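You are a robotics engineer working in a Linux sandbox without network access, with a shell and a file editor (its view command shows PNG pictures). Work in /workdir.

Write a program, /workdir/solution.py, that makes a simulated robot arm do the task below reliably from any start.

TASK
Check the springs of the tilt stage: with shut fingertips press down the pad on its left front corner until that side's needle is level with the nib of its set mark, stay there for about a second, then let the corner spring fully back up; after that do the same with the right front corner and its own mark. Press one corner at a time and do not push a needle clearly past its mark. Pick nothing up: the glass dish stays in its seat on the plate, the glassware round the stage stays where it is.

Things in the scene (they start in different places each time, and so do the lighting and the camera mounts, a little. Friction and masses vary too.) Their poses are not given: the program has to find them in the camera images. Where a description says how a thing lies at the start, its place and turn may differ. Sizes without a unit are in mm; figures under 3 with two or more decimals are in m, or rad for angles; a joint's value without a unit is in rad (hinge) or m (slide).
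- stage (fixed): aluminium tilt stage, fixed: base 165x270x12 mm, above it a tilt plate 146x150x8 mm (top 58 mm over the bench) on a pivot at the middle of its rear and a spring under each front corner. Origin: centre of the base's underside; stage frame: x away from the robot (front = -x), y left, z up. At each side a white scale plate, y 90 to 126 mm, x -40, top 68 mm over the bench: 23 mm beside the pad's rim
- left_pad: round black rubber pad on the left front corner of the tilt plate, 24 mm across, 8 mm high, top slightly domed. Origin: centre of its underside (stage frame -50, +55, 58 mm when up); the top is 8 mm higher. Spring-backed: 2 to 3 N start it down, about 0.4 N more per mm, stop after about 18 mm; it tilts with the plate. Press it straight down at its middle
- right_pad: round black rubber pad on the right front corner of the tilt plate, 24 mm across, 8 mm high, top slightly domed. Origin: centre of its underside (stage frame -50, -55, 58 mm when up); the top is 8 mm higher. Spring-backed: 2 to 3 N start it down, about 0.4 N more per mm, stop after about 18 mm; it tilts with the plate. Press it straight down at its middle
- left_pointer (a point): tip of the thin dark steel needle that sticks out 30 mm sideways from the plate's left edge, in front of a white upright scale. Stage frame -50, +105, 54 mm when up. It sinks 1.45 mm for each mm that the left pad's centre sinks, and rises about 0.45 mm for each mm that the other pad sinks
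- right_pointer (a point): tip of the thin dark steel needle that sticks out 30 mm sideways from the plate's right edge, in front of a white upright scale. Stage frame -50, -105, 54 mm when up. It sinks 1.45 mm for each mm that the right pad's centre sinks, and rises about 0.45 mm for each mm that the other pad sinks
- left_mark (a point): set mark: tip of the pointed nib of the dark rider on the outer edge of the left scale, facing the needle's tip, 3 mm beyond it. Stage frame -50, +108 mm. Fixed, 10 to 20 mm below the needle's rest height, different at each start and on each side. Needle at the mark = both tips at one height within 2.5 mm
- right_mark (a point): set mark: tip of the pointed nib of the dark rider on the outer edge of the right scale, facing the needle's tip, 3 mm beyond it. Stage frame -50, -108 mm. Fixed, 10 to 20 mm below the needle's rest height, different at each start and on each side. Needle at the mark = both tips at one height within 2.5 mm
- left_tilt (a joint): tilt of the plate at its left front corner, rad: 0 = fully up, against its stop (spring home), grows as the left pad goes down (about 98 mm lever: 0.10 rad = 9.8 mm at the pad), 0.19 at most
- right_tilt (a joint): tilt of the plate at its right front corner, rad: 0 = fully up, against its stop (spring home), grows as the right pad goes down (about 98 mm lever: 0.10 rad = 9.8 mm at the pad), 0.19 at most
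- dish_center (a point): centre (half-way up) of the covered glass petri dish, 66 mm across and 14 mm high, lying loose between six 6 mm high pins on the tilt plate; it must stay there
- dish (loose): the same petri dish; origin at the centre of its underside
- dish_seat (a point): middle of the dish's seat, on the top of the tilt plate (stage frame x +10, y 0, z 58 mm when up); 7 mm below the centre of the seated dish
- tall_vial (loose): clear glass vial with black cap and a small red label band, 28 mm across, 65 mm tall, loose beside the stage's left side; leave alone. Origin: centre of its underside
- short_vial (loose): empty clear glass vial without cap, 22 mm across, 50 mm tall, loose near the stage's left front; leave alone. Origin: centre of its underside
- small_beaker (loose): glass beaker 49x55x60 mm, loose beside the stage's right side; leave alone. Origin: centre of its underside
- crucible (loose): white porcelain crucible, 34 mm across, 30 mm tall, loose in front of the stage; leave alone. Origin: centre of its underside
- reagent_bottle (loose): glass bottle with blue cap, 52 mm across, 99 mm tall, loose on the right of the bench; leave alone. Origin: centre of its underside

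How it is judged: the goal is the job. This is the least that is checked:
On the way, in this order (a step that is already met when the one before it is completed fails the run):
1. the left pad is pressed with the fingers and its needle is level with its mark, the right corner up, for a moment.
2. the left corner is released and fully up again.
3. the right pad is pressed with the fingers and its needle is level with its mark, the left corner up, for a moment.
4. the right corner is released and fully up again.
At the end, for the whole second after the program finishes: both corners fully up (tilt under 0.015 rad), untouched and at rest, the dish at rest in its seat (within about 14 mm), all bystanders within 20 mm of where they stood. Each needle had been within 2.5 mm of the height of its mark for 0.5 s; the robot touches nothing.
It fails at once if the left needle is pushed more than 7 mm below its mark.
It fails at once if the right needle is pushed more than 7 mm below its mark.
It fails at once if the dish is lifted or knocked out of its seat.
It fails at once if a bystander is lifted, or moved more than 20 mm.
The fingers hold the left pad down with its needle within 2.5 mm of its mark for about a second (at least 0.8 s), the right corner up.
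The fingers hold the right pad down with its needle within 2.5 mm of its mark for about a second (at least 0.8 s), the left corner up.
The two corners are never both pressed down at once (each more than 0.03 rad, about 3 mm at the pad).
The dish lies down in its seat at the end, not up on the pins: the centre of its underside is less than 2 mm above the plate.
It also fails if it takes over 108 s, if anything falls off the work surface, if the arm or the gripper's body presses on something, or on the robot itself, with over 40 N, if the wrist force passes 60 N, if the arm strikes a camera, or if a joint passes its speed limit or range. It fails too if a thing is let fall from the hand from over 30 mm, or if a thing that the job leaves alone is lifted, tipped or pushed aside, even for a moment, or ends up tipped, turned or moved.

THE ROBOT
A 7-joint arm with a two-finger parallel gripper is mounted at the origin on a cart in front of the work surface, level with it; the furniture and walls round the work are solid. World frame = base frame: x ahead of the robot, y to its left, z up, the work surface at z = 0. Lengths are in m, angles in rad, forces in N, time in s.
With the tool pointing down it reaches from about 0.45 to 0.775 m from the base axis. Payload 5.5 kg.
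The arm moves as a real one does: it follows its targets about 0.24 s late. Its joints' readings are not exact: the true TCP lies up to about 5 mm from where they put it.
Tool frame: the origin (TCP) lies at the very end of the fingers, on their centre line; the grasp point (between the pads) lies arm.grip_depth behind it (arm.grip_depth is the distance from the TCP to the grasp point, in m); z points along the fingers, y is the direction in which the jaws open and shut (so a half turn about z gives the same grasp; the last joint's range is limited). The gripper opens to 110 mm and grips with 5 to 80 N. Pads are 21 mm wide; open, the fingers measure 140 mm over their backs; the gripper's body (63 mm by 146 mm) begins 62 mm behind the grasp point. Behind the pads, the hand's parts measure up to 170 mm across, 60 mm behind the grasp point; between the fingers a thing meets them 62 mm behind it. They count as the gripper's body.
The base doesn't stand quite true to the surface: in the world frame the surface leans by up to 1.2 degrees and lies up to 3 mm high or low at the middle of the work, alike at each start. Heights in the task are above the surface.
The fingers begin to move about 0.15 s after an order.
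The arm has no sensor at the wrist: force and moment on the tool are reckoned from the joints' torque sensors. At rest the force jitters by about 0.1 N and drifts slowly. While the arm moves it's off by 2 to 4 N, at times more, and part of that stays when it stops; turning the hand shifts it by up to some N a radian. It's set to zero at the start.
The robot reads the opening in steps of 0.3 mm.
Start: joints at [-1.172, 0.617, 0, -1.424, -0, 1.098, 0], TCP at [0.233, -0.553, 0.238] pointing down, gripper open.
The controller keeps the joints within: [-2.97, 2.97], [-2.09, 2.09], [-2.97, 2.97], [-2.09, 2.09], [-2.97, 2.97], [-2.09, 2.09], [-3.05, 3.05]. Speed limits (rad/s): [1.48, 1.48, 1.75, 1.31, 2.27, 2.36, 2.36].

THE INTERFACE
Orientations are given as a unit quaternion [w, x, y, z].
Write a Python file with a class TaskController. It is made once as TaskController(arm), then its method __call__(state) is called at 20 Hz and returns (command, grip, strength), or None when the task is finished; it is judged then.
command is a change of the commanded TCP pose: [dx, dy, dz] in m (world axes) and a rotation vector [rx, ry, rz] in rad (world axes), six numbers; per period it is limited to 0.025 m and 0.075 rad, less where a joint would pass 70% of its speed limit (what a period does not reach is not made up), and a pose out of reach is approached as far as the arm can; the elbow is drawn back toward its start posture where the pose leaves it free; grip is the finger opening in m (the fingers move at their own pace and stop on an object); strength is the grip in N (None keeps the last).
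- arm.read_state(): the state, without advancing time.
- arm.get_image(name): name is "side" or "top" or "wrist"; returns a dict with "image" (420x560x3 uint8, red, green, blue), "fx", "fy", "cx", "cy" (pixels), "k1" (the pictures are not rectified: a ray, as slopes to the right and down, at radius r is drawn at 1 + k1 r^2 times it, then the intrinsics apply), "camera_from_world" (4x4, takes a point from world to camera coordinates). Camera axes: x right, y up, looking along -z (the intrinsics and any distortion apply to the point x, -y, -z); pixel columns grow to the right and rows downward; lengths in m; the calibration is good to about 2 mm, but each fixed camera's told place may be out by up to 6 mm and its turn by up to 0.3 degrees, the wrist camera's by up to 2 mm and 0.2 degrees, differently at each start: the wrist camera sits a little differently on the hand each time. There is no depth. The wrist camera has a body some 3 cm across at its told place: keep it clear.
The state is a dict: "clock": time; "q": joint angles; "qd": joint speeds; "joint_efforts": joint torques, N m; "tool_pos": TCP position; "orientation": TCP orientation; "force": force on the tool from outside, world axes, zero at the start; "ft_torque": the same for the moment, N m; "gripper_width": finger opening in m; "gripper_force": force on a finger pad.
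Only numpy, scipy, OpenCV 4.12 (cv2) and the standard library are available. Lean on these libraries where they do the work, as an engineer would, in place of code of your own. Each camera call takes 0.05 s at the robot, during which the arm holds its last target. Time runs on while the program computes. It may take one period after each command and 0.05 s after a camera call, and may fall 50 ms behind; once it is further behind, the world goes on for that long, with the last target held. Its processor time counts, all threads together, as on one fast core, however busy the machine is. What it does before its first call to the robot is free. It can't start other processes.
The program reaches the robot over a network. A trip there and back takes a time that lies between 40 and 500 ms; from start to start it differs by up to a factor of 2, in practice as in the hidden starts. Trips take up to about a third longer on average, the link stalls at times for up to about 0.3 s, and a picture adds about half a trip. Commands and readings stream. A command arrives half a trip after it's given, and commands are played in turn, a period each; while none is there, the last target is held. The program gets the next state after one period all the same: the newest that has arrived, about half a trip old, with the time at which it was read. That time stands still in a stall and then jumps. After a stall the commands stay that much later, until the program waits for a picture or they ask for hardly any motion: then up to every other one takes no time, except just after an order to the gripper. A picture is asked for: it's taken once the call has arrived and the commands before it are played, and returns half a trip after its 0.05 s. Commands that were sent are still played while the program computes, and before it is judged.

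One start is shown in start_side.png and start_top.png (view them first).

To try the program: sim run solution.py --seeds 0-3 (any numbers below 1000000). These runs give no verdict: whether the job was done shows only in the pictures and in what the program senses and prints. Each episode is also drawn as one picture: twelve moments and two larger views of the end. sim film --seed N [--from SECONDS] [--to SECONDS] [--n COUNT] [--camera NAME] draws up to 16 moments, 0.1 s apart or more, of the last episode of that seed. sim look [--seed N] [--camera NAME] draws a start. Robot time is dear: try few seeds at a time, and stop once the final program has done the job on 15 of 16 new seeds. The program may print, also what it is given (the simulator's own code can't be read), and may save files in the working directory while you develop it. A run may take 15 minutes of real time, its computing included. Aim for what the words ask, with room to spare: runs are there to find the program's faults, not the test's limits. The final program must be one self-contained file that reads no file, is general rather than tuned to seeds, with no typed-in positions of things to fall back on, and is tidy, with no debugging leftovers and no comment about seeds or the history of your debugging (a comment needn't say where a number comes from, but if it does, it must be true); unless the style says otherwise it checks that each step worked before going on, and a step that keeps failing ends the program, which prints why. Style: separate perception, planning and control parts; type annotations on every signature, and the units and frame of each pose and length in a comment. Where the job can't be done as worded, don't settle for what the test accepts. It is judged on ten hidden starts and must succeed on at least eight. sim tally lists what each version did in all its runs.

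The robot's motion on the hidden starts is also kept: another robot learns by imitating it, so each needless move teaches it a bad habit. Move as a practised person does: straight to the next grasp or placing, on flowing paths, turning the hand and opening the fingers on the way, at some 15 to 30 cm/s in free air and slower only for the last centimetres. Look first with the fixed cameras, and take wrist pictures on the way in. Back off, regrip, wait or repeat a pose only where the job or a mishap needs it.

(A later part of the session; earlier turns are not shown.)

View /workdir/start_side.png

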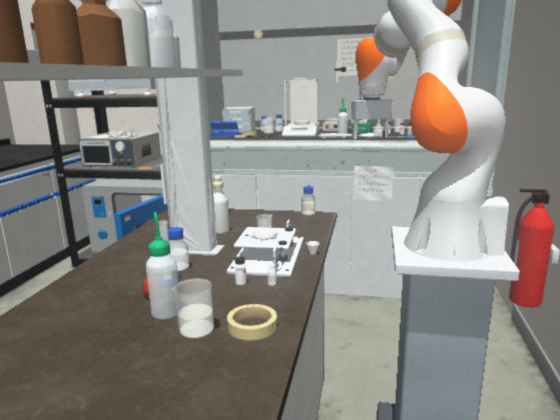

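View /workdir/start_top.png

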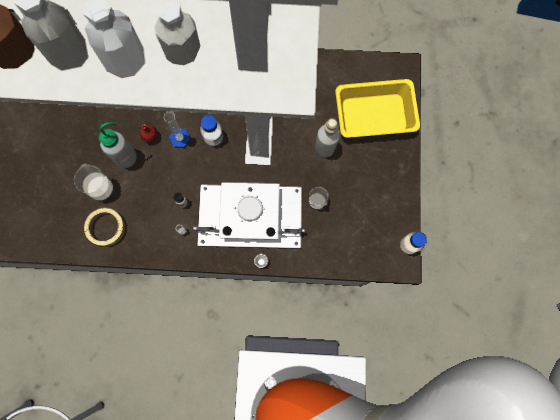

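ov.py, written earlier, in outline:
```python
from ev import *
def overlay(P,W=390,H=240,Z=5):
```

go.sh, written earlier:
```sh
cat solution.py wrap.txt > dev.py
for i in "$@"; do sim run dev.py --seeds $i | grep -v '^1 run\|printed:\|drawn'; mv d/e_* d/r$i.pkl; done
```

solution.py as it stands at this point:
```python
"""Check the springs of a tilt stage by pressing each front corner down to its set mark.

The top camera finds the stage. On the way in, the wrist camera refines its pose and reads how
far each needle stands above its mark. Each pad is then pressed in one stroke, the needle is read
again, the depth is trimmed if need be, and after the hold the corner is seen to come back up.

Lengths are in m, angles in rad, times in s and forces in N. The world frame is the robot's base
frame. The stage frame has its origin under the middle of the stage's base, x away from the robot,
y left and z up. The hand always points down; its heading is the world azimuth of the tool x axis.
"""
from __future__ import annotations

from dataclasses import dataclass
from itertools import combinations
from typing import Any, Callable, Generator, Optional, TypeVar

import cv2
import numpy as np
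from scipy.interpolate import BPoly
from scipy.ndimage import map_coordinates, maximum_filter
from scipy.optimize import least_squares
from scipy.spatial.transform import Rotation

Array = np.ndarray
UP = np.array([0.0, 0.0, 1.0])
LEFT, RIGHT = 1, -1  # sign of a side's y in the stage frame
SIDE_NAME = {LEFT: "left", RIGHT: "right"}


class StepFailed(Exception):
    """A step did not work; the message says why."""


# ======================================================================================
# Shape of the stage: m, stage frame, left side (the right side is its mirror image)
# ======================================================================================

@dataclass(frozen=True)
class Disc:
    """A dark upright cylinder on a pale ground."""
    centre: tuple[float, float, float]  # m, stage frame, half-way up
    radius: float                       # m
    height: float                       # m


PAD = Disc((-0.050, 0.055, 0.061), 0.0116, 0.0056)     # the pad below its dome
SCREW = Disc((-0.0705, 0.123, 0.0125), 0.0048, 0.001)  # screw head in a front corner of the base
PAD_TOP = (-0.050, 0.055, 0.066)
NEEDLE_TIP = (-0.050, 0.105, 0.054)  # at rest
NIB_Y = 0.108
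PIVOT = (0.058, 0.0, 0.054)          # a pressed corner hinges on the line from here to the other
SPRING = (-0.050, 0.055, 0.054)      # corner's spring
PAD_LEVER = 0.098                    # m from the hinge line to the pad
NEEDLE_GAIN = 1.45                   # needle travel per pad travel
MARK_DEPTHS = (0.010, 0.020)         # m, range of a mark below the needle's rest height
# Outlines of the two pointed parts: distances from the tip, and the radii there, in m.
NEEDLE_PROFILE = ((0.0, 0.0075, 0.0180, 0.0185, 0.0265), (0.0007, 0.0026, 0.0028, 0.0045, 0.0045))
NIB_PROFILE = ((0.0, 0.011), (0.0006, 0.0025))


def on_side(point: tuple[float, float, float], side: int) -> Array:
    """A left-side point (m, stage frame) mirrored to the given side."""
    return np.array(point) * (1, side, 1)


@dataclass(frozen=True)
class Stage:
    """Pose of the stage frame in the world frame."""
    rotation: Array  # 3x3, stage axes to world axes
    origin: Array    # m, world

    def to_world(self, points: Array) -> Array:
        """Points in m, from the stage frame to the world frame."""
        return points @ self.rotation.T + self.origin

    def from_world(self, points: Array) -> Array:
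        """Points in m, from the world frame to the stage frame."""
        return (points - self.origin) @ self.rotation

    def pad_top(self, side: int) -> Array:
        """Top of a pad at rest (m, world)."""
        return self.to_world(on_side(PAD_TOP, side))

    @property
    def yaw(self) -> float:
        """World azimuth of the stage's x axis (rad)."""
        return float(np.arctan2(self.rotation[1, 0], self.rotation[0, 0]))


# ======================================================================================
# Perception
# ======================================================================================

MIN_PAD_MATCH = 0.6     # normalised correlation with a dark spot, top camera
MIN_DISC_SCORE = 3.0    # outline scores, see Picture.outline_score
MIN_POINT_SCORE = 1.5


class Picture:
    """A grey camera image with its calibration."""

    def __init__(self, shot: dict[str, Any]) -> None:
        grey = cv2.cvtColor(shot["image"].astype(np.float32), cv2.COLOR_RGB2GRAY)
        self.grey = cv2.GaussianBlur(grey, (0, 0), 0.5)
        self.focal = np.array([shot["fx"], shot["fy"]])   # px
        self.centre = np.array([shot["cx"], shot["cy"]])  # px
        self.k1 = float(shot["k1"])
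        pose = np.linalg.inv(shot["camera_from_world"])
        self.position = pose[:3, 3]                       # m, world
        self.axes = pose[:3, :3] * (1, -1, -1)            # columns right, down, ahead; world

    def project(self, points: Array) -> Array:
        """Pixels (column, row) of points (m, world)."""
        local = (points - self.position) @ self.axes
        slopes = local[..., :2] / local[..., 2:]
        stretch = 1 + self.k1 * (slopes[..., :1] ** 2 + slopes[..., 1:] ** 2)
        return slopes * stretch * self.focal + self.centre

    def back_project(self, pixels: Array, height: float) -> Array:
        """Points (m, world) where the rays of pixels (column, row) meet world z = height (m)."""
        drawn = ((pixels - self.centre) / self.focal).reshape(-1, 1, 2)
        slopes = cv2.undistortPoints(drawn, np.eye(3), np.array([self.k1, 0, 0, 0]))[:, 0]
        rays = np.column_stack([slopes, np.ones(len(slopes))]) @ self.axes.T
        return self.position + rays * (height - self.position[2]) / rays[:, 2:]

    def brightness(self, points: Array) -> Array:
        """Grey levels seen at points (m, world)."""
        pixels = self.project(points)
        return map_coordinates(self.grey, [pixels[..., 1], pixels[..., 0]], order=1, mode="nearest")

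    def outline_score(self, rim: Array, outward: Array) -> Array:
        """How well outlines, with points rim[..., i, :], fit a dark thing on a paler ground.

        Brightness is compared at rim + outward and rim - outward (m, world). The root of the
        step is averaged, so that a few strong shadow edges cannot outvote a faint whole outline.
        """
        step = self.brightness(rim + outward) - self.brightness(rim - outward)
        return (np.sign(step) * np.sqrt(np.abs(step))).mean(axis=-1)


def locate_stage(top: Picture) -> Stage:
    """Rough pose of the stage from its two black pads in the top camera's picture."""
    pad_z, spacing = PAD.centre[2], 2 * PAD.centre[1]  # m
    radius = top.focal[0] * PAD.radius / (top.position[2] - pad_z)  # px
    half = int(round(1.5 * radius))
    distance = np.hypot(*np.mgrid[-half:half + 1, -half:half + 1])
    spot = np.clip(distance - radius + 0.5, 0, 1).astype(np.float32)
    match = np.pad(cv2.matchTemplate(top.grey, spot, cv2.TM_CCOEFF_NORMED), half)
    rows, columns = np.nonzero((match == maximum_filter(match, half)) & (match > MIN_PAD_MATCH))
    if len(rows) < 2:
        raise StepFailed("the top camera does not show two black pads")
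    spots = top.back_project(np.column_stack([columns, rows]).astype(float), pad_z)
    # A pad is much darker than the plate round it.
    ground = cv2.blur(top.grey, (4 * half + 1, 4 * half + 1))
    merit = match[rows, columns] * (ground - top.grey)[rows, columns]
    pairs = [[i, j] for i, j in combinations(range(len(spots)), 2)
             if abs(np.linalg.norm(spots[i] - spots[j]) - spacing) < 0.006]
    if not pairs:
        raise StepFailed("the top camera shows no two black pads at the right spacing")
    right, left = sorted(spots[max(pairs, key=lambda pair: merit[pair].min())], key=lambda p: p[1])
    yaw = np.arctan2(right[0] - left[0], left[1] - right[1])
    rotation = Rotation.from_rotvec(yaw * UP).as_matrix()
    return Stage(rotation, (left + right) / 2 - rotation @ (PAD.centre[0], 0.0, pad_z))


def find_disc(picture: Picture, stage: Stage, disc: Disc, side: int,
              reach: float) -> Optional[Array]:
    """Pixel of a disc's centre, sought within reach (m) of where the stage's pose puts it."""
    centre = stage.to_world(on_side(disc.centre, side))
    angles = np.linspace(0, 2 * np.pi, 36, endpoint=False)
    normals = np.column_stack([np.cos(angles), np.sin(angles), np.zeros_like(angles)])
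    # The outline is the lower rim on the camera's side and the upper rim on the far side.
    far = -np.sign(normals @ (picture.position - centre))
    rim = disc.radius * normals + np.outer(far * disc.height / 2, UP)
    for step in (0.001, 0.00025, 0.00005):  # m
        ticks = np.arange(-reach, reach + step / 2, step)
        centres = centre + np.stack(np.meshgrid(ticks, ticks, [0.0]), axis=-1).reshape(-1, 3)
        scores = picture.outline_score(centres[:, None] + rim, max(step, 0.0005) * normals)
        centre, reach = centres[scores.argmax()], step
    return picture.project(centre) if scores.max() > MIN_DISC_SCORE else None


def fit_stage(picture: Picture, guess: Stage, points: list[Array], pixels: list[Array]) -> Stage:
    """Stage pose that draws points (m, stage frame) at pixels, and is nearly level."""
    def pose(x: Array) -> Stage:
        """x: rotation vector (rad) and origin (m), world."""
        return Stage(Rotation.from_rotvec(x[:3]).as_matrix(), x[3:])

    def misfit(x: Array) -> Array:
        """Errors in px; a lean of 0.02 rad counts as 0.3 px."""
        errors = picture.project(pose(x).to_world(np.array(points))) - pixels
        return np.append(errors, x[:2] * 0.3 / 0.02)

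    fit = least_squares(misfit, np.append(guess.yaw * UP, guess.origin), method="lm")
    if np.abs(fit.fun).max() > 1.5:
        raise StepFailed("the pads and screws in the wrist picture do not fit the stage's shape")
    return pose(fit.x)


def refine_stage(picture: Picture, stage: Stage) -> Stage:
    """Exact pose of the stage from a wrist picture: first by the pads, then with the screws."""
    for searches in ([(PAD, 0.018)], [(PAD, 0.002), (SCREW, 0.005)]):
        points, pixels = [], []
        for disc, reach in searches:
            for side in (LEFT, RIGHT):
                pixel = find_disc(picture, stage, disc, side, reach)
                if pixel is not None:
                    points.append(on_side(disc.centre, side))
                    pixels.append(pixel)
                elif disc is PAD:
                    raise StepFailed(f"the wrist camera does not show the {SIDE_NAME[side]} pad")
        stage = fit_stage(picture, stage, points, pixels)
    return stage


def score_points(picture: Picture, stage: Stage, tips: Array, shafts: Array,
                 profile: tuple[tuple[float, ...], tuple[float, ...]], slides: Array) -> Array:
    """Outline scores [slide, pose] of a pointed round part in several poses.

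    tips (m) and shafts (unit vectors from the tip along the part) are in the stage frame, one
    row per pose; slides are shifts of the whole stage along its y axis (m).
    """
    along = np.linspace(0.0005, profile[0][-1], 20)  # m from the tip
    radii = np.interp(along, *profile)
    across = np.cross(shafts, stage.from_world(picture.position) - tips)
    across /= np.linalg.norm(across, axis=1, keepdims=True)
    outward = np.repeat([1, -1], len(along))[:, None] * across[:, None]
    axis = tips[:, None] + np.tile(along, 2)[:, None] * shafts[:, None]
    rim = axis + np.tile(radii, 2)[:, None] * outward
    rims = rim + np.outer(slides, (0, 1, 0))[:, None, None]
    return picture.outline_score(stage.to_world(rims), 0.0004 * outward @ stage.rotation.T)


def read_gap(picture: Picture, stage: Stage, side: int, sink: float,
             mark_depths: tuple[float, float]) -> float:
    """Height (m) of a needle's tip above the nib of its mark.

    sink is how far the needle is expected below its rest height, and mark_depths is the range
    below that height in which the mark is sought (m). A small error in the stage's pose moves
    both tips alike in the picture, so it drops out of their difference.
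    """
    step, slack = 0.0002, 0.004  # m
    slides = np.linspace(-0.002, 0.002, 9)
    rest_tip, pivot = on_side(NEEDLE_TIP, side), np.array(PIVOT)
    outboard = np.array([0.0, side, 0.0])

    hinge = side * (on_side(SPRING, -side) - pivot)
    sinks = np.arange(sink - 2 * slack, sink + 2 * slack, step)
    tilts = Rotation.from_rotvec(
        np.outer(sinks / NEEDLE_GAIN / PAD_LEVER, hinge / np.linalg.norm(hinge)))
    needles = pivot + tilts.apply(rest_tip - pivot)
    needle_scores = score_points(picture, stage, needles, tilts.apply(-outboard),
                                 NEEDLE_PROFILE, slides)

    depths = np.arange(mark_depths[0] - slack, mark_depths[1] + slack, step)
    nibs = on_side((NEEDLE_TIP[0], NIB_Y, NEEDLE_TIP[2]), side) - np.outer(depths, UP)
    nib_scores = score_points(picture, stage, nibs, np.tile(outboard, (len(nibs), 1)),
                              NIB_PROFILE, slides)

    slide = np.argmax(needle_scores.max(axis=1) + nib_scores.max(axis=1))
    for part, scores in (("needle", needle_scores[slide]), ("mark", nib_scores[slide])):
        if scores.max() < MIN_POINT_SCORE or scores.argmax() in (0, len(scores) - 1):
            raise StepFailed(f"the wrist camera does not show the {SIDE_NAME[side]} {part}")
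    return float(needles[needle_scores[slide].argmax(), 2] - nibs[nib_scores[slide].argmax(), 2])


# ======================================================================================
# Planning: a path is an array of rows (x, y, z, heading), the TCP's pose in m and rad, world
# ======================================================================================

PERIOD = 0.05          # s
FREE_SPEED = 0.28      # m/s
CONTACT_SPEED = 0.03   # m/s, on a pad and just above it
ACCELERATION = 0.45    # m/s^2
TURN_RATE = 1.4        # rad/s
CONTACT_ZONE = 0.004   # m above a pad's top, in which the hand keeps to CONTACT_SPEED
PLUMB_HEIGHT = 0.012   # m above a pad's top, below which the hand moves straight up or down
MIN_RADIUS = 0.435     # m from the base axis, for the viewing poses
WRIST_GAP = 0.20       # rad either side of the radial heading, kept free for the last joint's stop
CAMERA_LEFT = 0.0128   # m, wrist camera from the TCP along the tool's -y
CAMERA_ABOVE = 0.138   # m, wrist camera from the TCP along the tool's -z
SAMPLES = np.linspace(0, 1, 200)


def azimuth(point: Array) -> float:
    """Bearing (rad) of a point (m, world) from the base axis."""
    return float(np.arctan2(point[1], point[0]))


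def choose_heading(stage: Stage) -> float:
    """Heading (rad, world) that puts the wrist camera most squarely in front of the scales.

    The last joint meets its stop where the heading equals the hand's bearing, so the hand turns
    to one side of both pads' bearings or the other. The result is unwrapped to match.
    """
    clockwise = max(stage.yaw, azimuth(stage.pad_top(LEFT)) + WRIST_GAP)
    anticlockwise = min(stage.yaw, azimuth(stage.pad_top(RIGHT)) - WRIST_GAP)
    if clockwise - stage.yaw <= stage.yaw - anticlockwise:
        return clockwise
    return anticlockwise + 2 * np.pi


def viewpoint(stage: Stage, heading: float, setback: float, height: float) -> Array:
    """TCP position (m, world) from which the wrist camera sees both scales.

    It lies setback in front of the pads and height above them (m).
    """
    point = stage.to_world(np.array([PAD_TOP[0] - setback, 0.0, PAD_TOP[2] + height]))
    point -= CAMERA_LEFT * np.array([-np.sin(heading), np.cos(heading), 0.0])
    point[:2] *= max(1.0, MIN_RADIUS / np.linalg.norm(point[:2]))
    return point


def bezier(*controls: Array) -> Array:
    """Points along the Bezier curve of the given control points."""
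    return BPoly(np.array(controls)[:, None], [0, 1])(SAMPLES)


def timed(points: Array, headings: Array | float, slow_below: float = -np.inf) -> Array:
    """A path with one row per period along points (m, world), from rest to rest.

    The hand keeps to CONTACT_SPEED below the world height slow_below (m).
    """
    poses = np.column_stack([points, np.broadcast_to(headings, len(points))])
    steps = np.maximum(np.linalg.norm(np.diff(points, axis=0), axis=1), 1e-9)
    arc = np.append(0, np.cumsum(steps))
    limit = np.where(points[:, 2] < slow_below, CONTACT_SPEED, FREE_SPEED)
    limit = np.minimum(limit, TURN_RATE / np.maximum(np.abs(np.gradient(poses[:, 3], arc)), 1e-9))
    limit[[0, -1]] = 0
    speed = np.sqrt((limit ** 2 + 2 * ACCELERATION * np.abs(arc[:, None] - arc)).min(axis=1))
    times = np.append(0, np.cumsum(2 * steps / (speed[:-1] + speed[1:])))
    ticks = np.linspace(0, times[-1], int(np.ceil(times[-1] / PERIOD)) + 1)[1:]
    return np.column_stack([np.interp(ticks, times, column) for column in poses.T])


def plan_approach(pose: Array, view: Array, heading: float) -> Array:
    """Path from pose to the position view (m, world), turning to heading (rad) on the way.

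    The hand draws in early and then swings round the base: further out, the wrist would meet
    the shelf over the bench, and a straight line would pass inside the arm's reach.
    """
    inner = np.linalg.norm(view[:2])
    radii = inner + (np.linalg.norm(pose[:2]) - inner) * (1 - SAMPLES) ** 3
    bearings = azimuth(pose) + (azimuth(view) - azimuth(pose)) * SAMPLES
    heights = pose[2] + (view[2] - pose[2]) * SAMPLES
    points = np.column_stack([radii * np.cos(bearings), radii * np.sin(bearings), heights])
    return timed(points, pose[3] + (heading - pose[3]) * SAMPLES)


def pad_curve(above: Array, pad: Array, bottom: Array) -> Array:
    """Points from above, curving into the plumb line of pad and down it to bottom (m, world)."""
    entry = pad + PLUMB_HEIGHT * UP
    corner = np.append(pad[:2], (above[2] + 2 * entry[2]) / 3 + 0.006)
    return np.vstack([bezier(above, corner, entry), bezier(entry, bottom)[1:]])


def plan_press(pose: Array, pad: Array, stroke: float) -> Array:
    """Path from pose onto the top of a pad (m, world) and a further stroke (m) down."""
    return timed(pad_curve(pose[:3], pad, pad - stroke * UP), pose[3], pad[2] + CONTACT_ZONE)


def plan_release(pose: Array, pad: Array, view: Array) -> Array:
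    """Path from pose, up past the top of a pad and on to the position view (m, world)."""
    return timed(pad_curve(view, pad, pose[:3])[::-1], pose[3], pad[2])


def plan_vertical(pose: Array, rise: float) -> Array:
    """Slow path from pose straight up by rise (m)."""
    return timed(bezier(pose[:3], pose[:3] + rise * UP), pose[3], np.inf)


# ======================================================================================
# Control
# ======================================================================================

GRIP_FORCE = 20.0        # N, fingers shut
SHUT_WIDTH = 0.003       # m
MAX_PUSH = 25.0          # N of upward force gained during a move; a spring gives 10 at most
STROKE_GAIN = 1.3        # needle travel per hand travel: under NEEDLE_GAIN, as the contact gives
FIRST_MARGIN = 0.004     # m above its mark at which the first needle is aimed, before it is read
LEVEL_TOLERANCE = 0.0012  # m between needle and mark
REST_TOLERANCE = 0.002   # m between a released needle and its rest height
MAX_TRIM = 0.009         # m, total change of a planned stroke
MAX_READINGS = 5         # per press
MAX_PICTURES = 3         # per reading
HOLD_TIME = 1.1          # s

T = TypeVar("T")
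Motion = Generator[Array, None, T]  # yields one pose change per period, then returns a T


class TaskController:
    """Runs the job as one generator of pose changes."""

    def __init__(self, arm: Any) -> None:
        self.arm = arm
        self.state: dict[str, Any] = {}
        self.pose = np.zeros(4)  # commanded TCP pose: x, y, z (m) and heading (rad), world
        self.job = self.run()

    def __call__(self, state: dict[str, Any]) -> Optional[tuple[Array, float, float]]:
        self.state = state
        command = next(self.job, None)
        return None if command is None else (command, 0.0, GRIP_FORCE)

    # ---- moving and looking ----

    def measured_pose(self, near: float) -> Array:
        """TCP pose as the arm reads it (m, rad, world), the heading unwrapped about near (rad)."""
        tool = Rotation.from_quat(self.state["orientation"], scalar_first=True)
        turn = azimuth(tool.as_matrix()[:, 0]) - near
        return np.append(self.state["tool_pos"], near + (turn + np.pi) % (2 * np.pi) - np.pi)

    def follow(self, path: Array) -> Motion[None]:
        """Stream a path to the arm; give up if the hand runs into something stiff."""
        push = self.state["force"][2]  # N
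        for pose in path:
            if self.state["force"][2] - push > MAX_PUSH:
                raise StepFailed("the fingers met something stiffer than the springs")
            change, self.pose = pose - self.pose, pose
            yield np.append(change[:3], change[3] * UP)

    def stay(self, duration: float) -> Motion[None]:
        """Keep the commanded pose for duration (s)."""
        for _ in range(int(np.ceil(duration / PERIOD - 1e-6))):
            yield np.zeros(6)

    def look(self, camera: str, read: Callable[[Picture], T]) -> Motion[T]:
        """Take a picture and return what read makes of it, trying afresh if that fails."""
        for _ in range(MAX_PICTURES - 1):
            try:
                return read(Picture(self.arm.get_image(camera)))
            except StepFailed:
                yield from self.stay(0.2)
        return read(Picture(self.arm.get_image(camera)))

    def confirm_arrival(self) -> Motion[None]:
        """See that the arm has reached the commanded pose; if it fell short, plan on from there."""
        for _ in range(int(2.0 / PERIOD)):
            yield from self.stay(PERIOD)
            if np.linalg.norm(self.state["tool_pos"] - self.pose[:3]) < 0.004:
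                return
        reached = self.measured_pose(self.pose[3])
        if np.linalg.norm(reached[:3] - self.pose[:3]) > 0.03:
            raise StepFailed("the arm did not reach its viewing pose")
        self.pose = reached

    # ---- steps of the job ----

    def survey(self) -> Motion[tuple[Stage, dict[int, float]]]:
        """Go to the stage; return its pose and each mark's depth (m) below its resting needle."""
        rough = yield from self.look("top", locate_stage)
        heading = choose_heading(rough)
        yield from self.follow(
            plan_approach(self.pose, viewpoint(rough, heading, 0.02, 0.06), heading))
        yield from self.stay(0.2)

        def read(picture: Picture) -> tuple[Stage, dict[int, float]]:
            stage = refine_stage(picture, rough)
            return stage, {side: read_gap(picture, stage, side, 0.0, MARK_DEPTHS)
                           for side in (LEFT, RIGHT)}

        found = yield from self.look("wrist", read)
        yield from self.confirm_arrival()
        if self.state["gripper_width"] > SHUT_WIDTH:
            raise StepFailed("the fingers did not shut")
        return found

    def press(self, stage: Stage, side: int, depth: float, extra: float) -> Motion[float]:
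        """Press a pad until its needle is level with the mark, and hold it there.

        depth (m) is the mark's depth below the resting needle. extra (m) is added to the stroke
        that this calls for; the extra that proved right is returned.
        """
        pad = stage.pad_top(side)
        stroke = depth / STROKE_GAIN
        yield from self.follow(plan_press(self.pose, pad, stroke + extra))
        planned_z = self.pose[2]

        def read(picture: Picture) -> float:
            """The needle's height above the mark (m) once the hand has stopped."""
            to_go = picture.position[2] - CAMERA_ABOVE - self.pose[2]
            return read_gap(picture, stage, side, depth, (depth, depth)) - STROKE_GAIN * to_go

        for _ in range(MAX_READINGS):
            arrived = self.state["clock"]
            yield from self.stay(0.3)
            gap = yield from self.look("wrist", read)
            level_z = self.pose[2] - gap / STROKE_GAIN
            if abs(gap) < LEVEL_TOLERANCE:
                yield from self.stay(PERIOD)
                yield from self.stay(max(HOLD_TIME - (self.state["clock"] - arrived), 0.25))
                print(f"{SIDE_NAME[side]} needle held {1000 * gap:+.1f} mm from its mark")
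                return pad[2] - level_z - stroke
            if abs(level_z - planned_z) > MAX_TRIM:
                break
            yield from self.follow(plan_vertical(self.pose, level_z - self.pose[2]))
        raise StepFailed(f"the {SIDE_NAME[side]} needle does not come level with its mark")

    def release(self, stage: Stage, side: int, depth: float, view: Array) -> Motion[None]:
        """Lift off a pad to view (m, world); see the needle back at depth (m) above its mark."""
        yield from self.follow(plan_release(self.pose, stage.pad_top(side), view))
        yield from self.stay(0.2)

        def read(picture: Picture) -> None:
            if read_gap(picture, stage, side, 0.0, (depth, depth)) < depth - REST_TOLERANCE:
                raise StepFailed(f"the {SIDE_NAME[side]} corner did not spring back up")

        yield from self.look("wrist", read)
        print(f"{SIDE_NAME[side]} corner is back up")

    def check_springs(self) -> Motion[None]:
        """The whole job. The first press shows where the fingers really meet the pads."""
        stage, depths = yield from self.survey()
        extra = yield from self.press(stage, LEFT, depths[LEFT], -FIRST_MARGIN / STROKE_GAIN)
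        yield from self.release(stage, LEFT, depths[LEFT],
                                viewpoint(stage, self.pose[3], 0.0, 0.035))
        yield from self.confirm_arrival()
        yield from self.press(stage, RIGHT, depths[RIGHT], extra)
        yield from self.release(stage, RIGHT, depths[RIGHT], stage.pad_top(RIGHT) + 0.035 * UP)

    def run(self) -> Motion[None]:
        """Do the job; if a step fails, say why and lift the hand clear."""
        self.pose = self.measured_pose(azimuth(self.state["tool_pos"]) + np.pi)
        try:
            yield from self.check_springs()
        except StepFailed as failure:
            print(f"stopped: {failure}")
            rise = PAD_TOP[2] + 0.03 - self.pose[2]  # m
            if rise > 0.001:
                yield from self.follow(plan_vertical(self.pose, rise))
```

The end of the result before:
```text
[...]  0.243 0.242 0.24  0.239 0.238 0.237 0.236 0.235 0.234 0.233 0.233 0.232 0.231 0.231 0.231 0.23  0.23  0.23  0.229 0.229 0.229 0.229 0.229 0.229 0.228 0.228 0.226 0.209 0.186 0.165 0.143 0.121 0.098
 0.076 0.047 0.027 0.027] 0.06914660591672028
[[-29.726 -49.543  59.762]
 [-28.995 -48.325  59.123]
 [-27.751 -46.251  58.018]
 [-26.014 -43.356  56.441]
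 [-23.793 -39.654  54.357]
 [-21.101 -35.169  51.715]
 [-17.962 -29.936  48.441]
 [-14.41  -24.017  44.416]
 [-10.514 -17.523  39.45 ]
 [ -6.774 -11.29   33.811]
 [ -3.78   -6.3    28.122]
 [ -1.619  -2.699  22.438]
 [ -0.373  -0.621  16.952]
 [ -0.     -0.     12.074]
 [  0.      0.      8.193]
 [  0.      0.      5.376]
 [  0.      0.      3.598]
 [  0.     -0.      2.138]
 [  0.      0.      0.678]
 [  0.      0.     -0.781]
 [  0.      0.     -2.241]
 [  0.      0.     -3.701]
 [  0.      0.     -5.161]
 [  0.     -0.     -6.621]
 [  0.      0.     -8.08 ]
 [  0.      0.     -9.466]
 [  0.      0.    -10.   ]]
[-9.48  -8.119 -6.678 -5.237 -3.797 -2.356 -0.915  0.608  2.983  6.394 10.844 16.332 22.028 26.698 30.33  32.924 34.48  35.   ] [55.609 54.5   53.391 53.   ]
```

```bash
cd /workdir; cat > an.py <<'E'
from ov import *
o=[]
for i in sys.argv[1:]:
    log,shots,gaps=pickle.load(open('d/r%s.pkl'%i,'rb'))
    t=np.array([l[0]['clock'] for l in log]);X=np.array([l[0]['tool_pos'] for l in log]);Q=np.array([l[0]['q'] for l in log]);F=np.array([l[0]['force'] for l in log])
    st=s.Stage(*gaps[0][1:3])
    print('seed',i,'T %.1f'%t[-1],'org',st.origin*1e3,'rpy',R.from_matrix(st.rotation).as_euler('xyz',degrees=True),'h %.0f'%((np.degrees(log[-1][1][3]-st.yaw)+180)%360-180),'|q4| %.2f |q7| %.2f'%(abs(Q[:,3]).max(),abs(Q[:,6]).max()),'max x near shelf %.3f'%X[X[:,1]>-.08,0].max(initial=0))
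    fin={}
    for k,Rm,O,side,sink,md,g in gaps:
        P=s.Picture(shots[k][0]);pose=shots[k][2]
        try: g=s.read_gap(P,s.Stage(Rm,O),side,sink,md)
        except s.StepFailed as e: g=np.nan
        togo=P.position[2]-.138-pose[2]
        print('  pic',k,'t %.1f side %2d'%(shots[k][1]['clock'],side),'gap %5.1f togo %4.1f stroke %5.1f'%(g*1e3,togo*1e3,(st.pad_top(side)[2]-pose[2])*1e3),info());o.append(overlay(P,W=290,H=170,Z=3.5))
        if sink: fin[side]=pose[2]-(g-1.3*togo)/1.3
    for side,z in fin.items():
        pad=st.pad_top(side);near=np.linalg.norm(X[:,:2]-pad[:2],axis=1)<.02
        b=near&(abs(X[:,2]-z)*1.3<.0025);j=np.argmax(near&(X[:,2]<pad[2]));e=np.nonzero(near&(X[:,2]<pad[2]))[0][-1]
        print('  side',side,'in band %.2f s'%(t[b].max()-t[b].min()),'deepest %.1f mm'%((X[near,2].min()-z)*1300),'lateral at contact/leave %.1f %.1f'%tuple(np.linalg.norm(X[[j,e],:2]-pad[:2],axis=1)*1e3),'v %.0f'%((X[j-2,2]-X[j+1,2])/(t[j+1]-t[j-2]+1e-9)*1e3))
grid(o,4)
E
bash go.sh 0 14 8; python3 an.py 0 14 8
```

View /workdir/d/a.png

```text
seed 0: ran (16.7 s)
  peaks (forces smoothed over 0.04 s; joint_speed as a share of its limit): {'wrist_N': 9.29, 'joint_speed': 0.31}
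    left needle held +0.0 mm from its mark
    left corner is back up
    right needle held +0.3 mm from its mark
    right corner is back up
seed 14: ran (16.98 s)
  peaks (forces smoothed over 0.04 s; joint_speed as a share of its limit): {'wrist_N': 10.61, 'joint_speed': 0.63}
    left needle held +0.3 mm from its mark
    left corner is back up
    right needle held -0.1 mm from its mark
    right corner is back up
seed 8: ran (17.47 s)
  peaks (forces smoothed over 0.04 s; joint_speed as a share of its limit): {'wrist_N': 10.27, 'joint_speed': 0.35}
    left needle held -0.3 mm from its mark
    left corner is back up
    right needle held -0.5 mm from its mark
    right corner is back up
seed 0 T 14.7 org [504.83 104.41  -1.71] rpy [ -1.02   0.76 -17.51] h 1 |q4| 1.99 |q7| 2.59 max x near shelf 0.475
  pic 1 t 4.1 side  1 gap  15.2 togo  0.7 stroke -62.0 needle z 55.8 sc 3.6 dy 0.5| nib z 40.6 sc 4.3 dy 0.0
  pic 1 t 4.1 side -1 gap  11.0 togo  0.7 stroke -60.1 needle z 55.2 sc 4.9 dy 1.0| nib z 44.2 sc 5.2 dy 0.5
  pic 2 t 6.3 side  1 gap   5.6 togo  0.8 stroke   8.6 needle z 46.4 sc 6.3 dy 0.5| nib z 40.8 sc 5.4 dy 1.0
  pic 3 t 7.4 side  1 gap   0.8 togo  0.6 stroke  12.1 needle z 41.4 sc 6.1 dy 0.5| nib z 40.6 sc 5.3 dy 1.5
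  pic 4 t 9.7 side  1 gap  13.8 togo -0.3 stroke -36.0 needle z 54.2 sc 4.8 dy 1.0| nib z 40.4 sc 4.2 dy 0.0
  pic 5 t 11.8 side -1 gap   3.2 togo  0.8 stroke   8.8 needle z 47.6 sc 5.6 dy 1.5| nib z 44.4 sc 6.4 dy 1.0
  pic 6 t 12.8 side -1 gap   0.8 togo  0.4 stroke  10.5 needle z 45.2 sc 6.1 dy 1.5| nib z 44.4 sc 6.4 dy 1.0
  pic 7 t 14.7 side -1 gap  10.0 togo -2.4 stroke -35.0 needle z 53.8 sc 5.4 dy 1.5| nib z 43.8 sc 5.7 dy 0.0
  side 1 in band 0.88 s deepest 0.1 mm lateral at contact/leave 0.2 0.1 v 18
  side -1 in band 1.71 s deepest 0.3 mm lateral at contact/leave 0.2 0.0 v 15
seed 14 T 14.8 org [504.76 -47.74  -0.65] rpy [-0.19  1.03 11.42] h 1 |q4| 1.99 |q7| 2.79 max x near shelf 0.462
  pic 1 t 3.3 side  1 gap  12.8 togo  0.9 stroke -59.9 needle z 55.0 sc 4.2 dy -1.0| nib z 42.2 sc 4.7 dy 0.0
  pic 1 t 3.3 side -1 gap  14.8 togo  0.9 stroke -59.6 needle z 55.4 sc 4.5 dy 0.0| nib z 40.6 sc 5.2 dy 0.5
  pic 2 t 5.6 side  1 gap   nan togo  1.1 stroke   6.8 needle z 49.2 sc 4.8 dy -0.5| nib z 41.2 sc 5.6 dy 1.0
  pic 3 t 6.5 side  1 gap   6.4 togo  0.2 stroke   6.8 needle z 47.6 sc 4.8 dy 0.0| nib z 41.2 sc 5.6 dy 0.5
  pic 4 t 7.7 side  1 gap   1.4 togo  0.8 stroke  11.5 needle z 42.8 sc 5.1 dy -0.5| nib z 41.4 sc 5.7 dy 0.5
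  pic 5 t 10.1 side  1 gap  12.2 togo -0.4 stroke -35.2 needle z 54.6 sc 4.4 dy 0.0| nib z 42.4 sc 4.2 dy -1.0
  pic 6 t 12.5 side -1 gap   1.0 togo  0.8 stroke  13.2 needle z 43.4 sc 4.6 dy 1.0| nib z 42.4 sc 5.5 dy 1.0
  pic 7 t 14.8 side -1 gap  14.0 togo -2.5 stroke -35.0 needle z 55.8 sc 4.0 dy 0.5| nib z 41.8 sc 5.3 dy 1.5
  side 1 in band 0.96 s deepest 0.2 mm lateral at contact/leave 0.3 0.0 v 17
  side -1 in band 0.96 s deepest -0.0 mm lateral at contact/leave 0.2 0.1 v 34
seed 8 T 15.4 org [489.99 117.6   -1.45] rpy [-0.4   0.73  8.96] h -13 |q4| 2.01 |q7| 2.78 max x near shelf 0.450
  pic 1 t 4.3 side  1 gap  15.0 togo  1.5 stroke -61.2 needle z 54.4 sc 3.0 dy -0.5| nib z 39.4 sc 4.3 dy -0.5
  pic 1 t 4.3 side -1 gap  15.6 togo  1.5 stroke -60.4 needle z 55.4 sc 4.0 dy 0.5| nib z 39.8 sc 4.8 dy 0.5
  pic 2 t 6.6 side  1 gap   nan togo  0.8 stroke   8.5 needle z 47.0 sc 6.1 dy -1.0| nib z 38.8 sc 6.5 dy 0.0
  pic 3 t 7.3 side  1 gap   7.8 togo  0.2 stroke   8.5 needle z 46.4 sc 6.3 dy -1.0| nib z 38.6 sc 6.6 dy -0.5
  pic 4 t 8.5 side  1 gap   0.4 togo  0.6 stroke  14.3 needle z 39.4 sc 6.9 dy 0.0| nib z 39.0 sc 6.4 dy 0.0
  pic 5 t 10.9 side  1 gap  14.8 togo -0.0 stroke -35.4 needle z 55.4 sc 3.9 dy 0.0| nib z 40.6 sc 4.7 dy 0.0
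  pic 6 t 13.3 side -1 gap   0.6 togo  0.8 stroke  14.5 needle z 41.8 sc 5.3 dy 1.5| nib z 41.2 sc 5.8 dy 2.0
  pic 7 t 15.4 side -1 gap  15.0 togo -3.4 stroke -35.0 needle z 56.0 sc 4.4 dy 1.5| nib z 41.0 sc 5.8 dy 0.5
  side 1 in band 0.86 s deepest -0.3 mm lateral at contact/leave 0.2 0.1 v 16
  side -1 in band 0.80 s deepest -0.5 mm lateral at contact/leave 0.2 0.1 v 33
```

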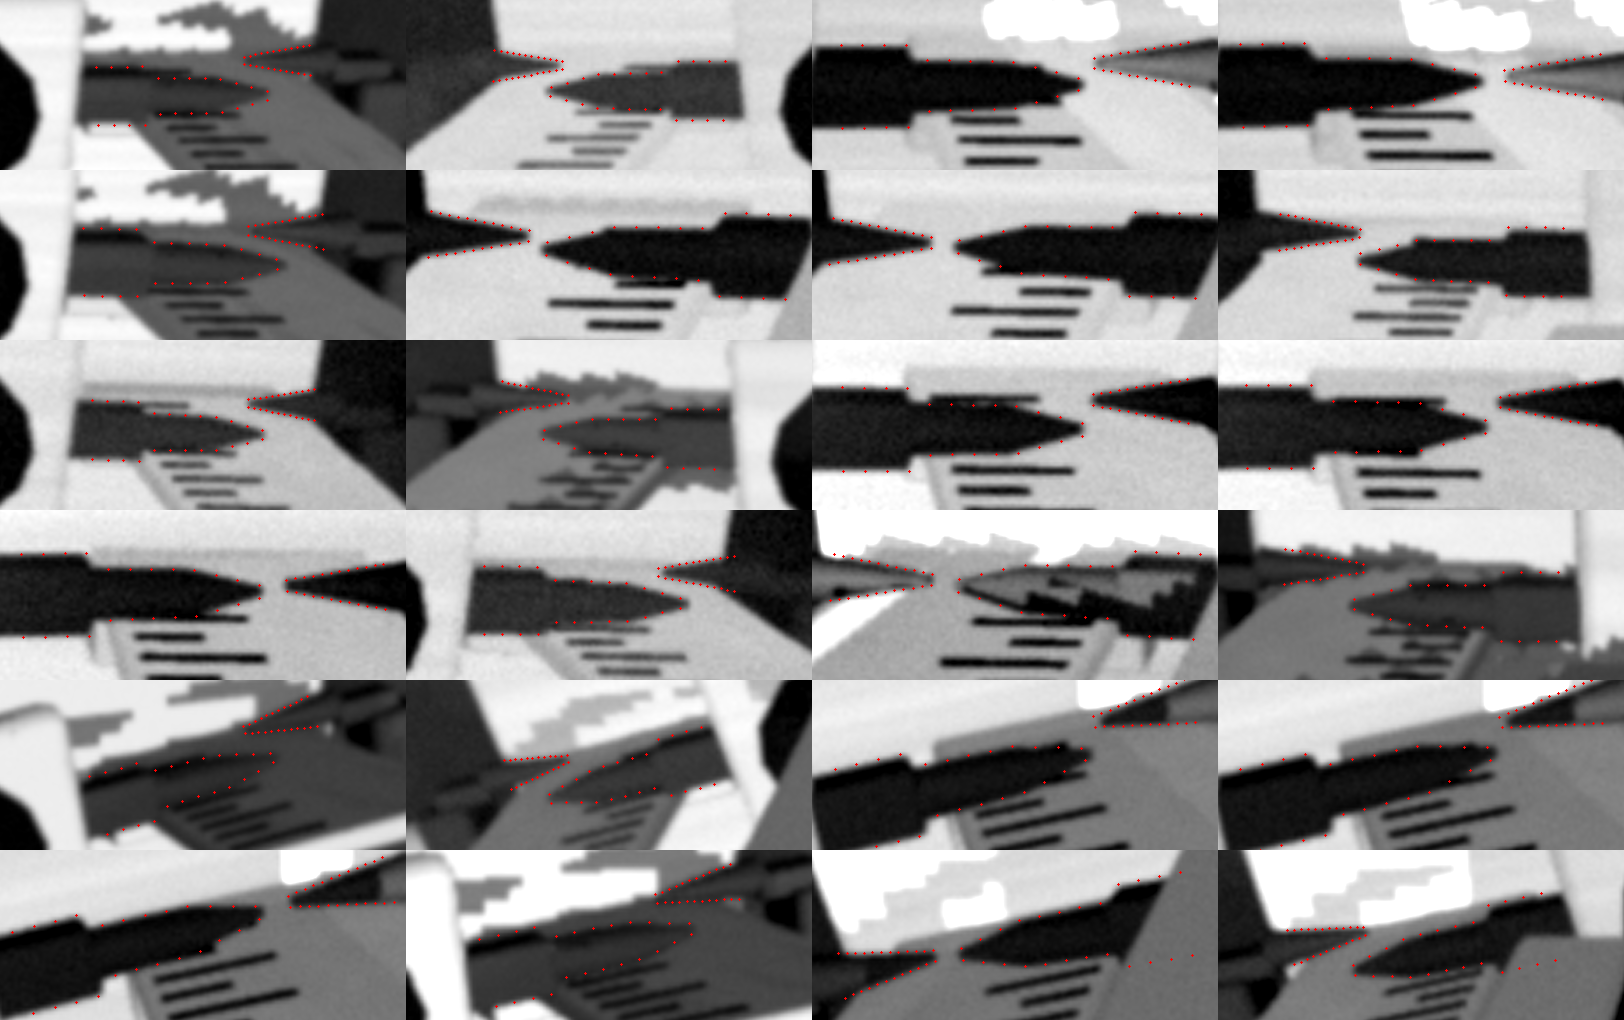

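```bash
cd /workdir; python3 - <<'E'
s=open('solution.py').read()
def rep(a,b):
    global s
    assert s.count(a)==1,a
    s=s.replace(a,b)
rep('''side: int, sink: float,
             mark_depths: tuple[float, float]) -> float:''','''side: int, needle_sinks: tuple[float, float],
             mark_depths: tuple[float, float]) -> float:''')
rep('''    sink is how far the needle is expected below its rest height, and mark_depths is the range
    below that height in which the mark is sought (m). A small error in the stage's pose moves
    both tips alike in the picture, so it drops out of their difference.''','''    needle_sinks and mark_depths are the ranges below the needle's rest height (m) in which the
    two tips are expected. A small error in the stage's pose moves both tips alike in the
    picture, so it drops out of their difference.''')
rep("0.0002, 0.004  # m","0.0002, 0.006  # m")
rep("np.arange(sink - 2 * slack, sink + 2 * slack, step)","np.arange(needle_sinks[0] - slack, needle_sinks[1] + slack, step)")
rep("slides = np.linspace(-0.002, 0.002, 9)","slides = np.linspace(-0.003, 0.003, 9)")
rep('''    limit = np.minimum(limit, TURN_RATE / np.maximum(np.abs(np.gradient(poses[:, 3], arc)), 1e-9))
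''','''    for angle in (poses[:, 3], poses[:, 3] - np.arctan2(points[:, 1], points[:, 0])):
        limit = np.minimum(limit, TURN_RATE / np.maximum(np.abs(np.gradient(angle, arc)), 1e-9))
''')
rep("TURN_RATE = 1.4        # rad/s","TURN_RATE = 1.4        # rad/s, of the hand in the world and against the arm")
a=s.index("    def survey(");b=s.index("    def run(")
s=s[:a]+'''    def survey(self) -> Motion[tuple[Stage, dict[int, float]]]:
        """Go to the stage; return its pose and each mark's depth (m) below its resting needle."""
        rough = yield from self.look("top", locate_stage)
        heading = choose_heading(rough)
        view = viewpoint(rough, heading, setback=0.02, height=0.06)
        yield from self.follow(plan_approach(self.pose, view, heading))
        yield from self.stay(0.15)

        def read(picture: Picture) -> tuple[Stage, dict[int, float]]:
            stage = refine_stage(picture, rough)
            return stage, {side: read_gap(picture, stage, side, (0.0, 0.0), MARK_DEPTHS)
                           for side in (LEFT, RIGHT)}

        found = yield from self.look("wrist", read)
        yield from self.confirm_arrival()
        if self.state["gripper_width"] > SHUT_WIDTH:
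            raise StepFailed("the fingers did not shut")
        return found

    def press(self, stage: Stage, side: int, depth: float, stroke: float) -> Motion[float]:
        """Press a pad until its needle is level with the mark, and hold it there.

        depth (m) is the mark's depth below the resting needle, and stroke (m) the first try at
        the hand's travel below the pad's top. Returns the stroke that proved right.
        """
        pad = stage.pad_top(side)
        yield from self.follow(plan_press(self.pose, pad, stroke))

        def read(picture: Picture) -> float:
            """The needle's height above the mark (m) once the hand has stopped."""
            to_go = picture.position[2] - CAMERA_ABOVE - self.pose[2]
            gap = read_gap(picture, stage, side, (depth - 0.01, depth), (depth, depth))
            return gap - STROKE_GAIN * to_go

        for _ in range(MAX_READINGS):
            arrived = self.state["clock"]
            yield from self.stay(0.25)
            gap = yield from self.look("wrist", read)
            right_stroke = pad[2] - self.pose[2] + gap / STROKE_GAIN
            if abs(gap) < LEVEL_TOLERANCE:
                yield from self.stay(PERIOD)
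                yield from self.stay(max(HOLD_TIME - (self.state["clock"] - arrived), MIN_WAIT))
                print(f"{SIDE_NAME[side]} needle held {1000 * gap:+.1f} mm from its mark")
                return right_stroke
            if abs(right_stroke - stroke) > MAX_TRIM:
                break
            yield from self.follow(plan_vertical(self.pose, -gap / STROKE_GAIN))
        raise StepFailed(f"the {SIDE_NAME[side]} needle does not come level with its mark")

    def release(self, stage: Stage, side: int, view: Array,
                depths: dict[int, float]) -> Motion[dict[int, float]]:
        """Lift off a pad to view (m, world) and see that the corner is back up.

        depths are the depths (m) of the marks in sight from there; they are returned read anew.
        """
        yield from self.follow(plan_release(self.pose, stage.pad_top(side), view))
        yield from self.stay(0.15)

        def read(picture: Picture) -> dict[int, float]:
            gaps = {seen: read_gap(picture, stage, seen, (0.0, depth if seen == side else 0.0),
                                   (depth, depth)) for seen, depth in depths.items()}
            if gaps[side] < depths[side] - REST_TOLERANCE:
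                raise StepFailed(f"the {SIDE_NAME[side]} corner did not spring back up")
            return gaps

        found = yield from self.look("wrist", read)
        print(f"{SIDE_NAME[side]} corner is back up")
        return found

    def check_springs(self) -> Motion[None]:
        """The whole job. The first press shows where the fingers really meet the pads."""
        stage, depths = yield from self.survey()
        stroke = yield from self.press(stage, LEFT, depths[LEFT],
                                       (depths[LEFT] - FIRST_MARGIN) / STROKE_GAIN)
        midway = viewpoint(stage, self.pose[3], setback=0.0, height=0.035)
        depths = yield from self.release(stage, LEFT, midway, depths)
        yield from self.confirm_arrival()
        yield from self.press(stage, RIGHT, depths[RIGHT],
                              stroke + (depths[RIGHT] - depths[LEFT]) / STROKE_GAIN)
        yield from self.release(stage, RIGHT, stage.pad_top(RIGHT) + 0.035 * UP,
                                {RIGHT: depths[RIGHT]})

'''+s[b:]
rep("HOLD_TIME = 1.1          # s","HOLD_TIME = 1.2          # s\nMIN_WAIT = 0.4           # s of the hold left after its picture, however slow the link")
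rep("REST_TOLERANCE = 0.002 ","REST_TOLERANCE = 0.003 ")
rep("FIRST_MARGIN = 0.004","FIRST_MARGIN = 0.003")
open('solution.py','w').write(s)
E
sed -i 's/if sink: fin/if sink[0]: fin/' an.py
cat solution.py wrap.txt > tri.py; cat >> tri.py <<'E'
    def check_springs(s):
        stage,d=yield from s.survey()
        yield from s.press(stage,LEFT,d[LEFT],(d[LEFT]-.003)/1.3)
        for h in (0,-30,-20,-12,62):
            p=s.pose.copy();n=int(abs(h)/2)+2
            yield from s.follow(np.array([p+[0,0,0,np.radians(h)*(.5-.5*np.cos(np.pi*i/n))] for i in range(1,n+1)]))
            yield from s.stay(.6)
            P=Picture(s.arm.get_image('wrist'))
            try: print(h,stage.from_world(P.position),read_gap(P,stage,LEFT,(d[LEFT]-.005,d[LEFT]+.005),(d[LEFT]-.004,d[LEFT]+.004)))
            except StepFailed as e: print(e)
        yield from s.follow(plan_vertical(s.pose,.04))
E
sim run tri.py --seeds 11; mv d/e_* d/rtri.pkl; python3 an.py tri
```

View /workdir/d/a.png

```text
seed 11: ran (22.12 s)
  peaks (forces smoothed over 0.04 s; joint_speed as a share of its limit): {'wrist_N': 11.56, 'joint_speed': 0.33}
  printed:
    left needle held +0.4 mm from its mark
    0 [-0.11817822  0.06586434  0.1882976 ] -1.110463283897356e-05
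    -30 [-0.10267739  0.09729162  0.18892915] -0.0003981186339939921
    -20 [-0.08455394  0.11229117  0.18935843] -0.0029390738454161333
    the wrist camera does not show the left needle
    62 [-0.11789066  0.0656643   0.18828072] -1.0112397143061114e-05
seed 11 drawn, picture: /workdir/pics/film_10_11.png
1 run
seed tri T 20.4 org [487.79 182.2   -3.03] rpy [ -0.65   0.66 -17.02] h 1 |q4| 1.97 |q7| 2.26 max x near shelf 0.458
  pic 1 t 4.2 side  1 gap  19.6 togo  0.9 stroke -63.1 needle z 55.6 sc 4.0 dy 0.0| nib z 36.0 sc 6.0 dy 1.5
  pic 1 t 4.2 side -1 gap  14.6 togo  0.9 stroke -61.8 needle z 55.8 sc 4.0 dy 0.0| nib z 41.2 sc 5.3 dy -0.7
  pic 2 t 6.8 side  1 gap   5.0 togo  1.2 stroke  12.8 needle z 41.0 sc 7.4 dy 0.0| nib z 36.0 sc 6.7 dy 0.7
  pic 3 t 7.9 side  1 gap   1.4 togo  0.7 stroke  15.4 needle z 37.2 sc 6.4 dy 0.0| nib z 35.8 sc 6.7 dy 0.7
  pic 4 t 9.7 side  1 gap  -0.0 togo  0.3 stroke  15.4 needle z 35.8 sc 6.6 dy 0.0| nib z 35.8 sc 6.9 dy 0.7
  pic 5 t 11.8 side  1 gap  -0.4 togo  0.4 stroke  15.4 needle z 33.6 sc 7.1 dy -0.7| nib z 34.0 sc 6.5 dy 0.7
  pic 6 t 13.6 side  1 gap  -2.9 togo  0.5 stroke  15.4 needle z 27.9 sc 7.2 dy 0.0| nib z 30.8 sc 6.7 dy 0.7
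  pic 7 t 15.3 side  1 gap   nan togo  0.5 stroke  15.4 needle z 23.5 sc 3.7 dy 0.7| nib z 26.6 sc 6.7 dy 0.0
  pic 8 t 18.3 side  1 gap  -0.0 togo  0.3 stroke  15.4 needle z 35.6 sc 6.6 dy 0.0| nib z 35.6 sc 6.8 dy 0.7
  side 1 in band 11.03 s deepest -0.3 mm lateral at contact/leave 0.3 0.2 v 36
```

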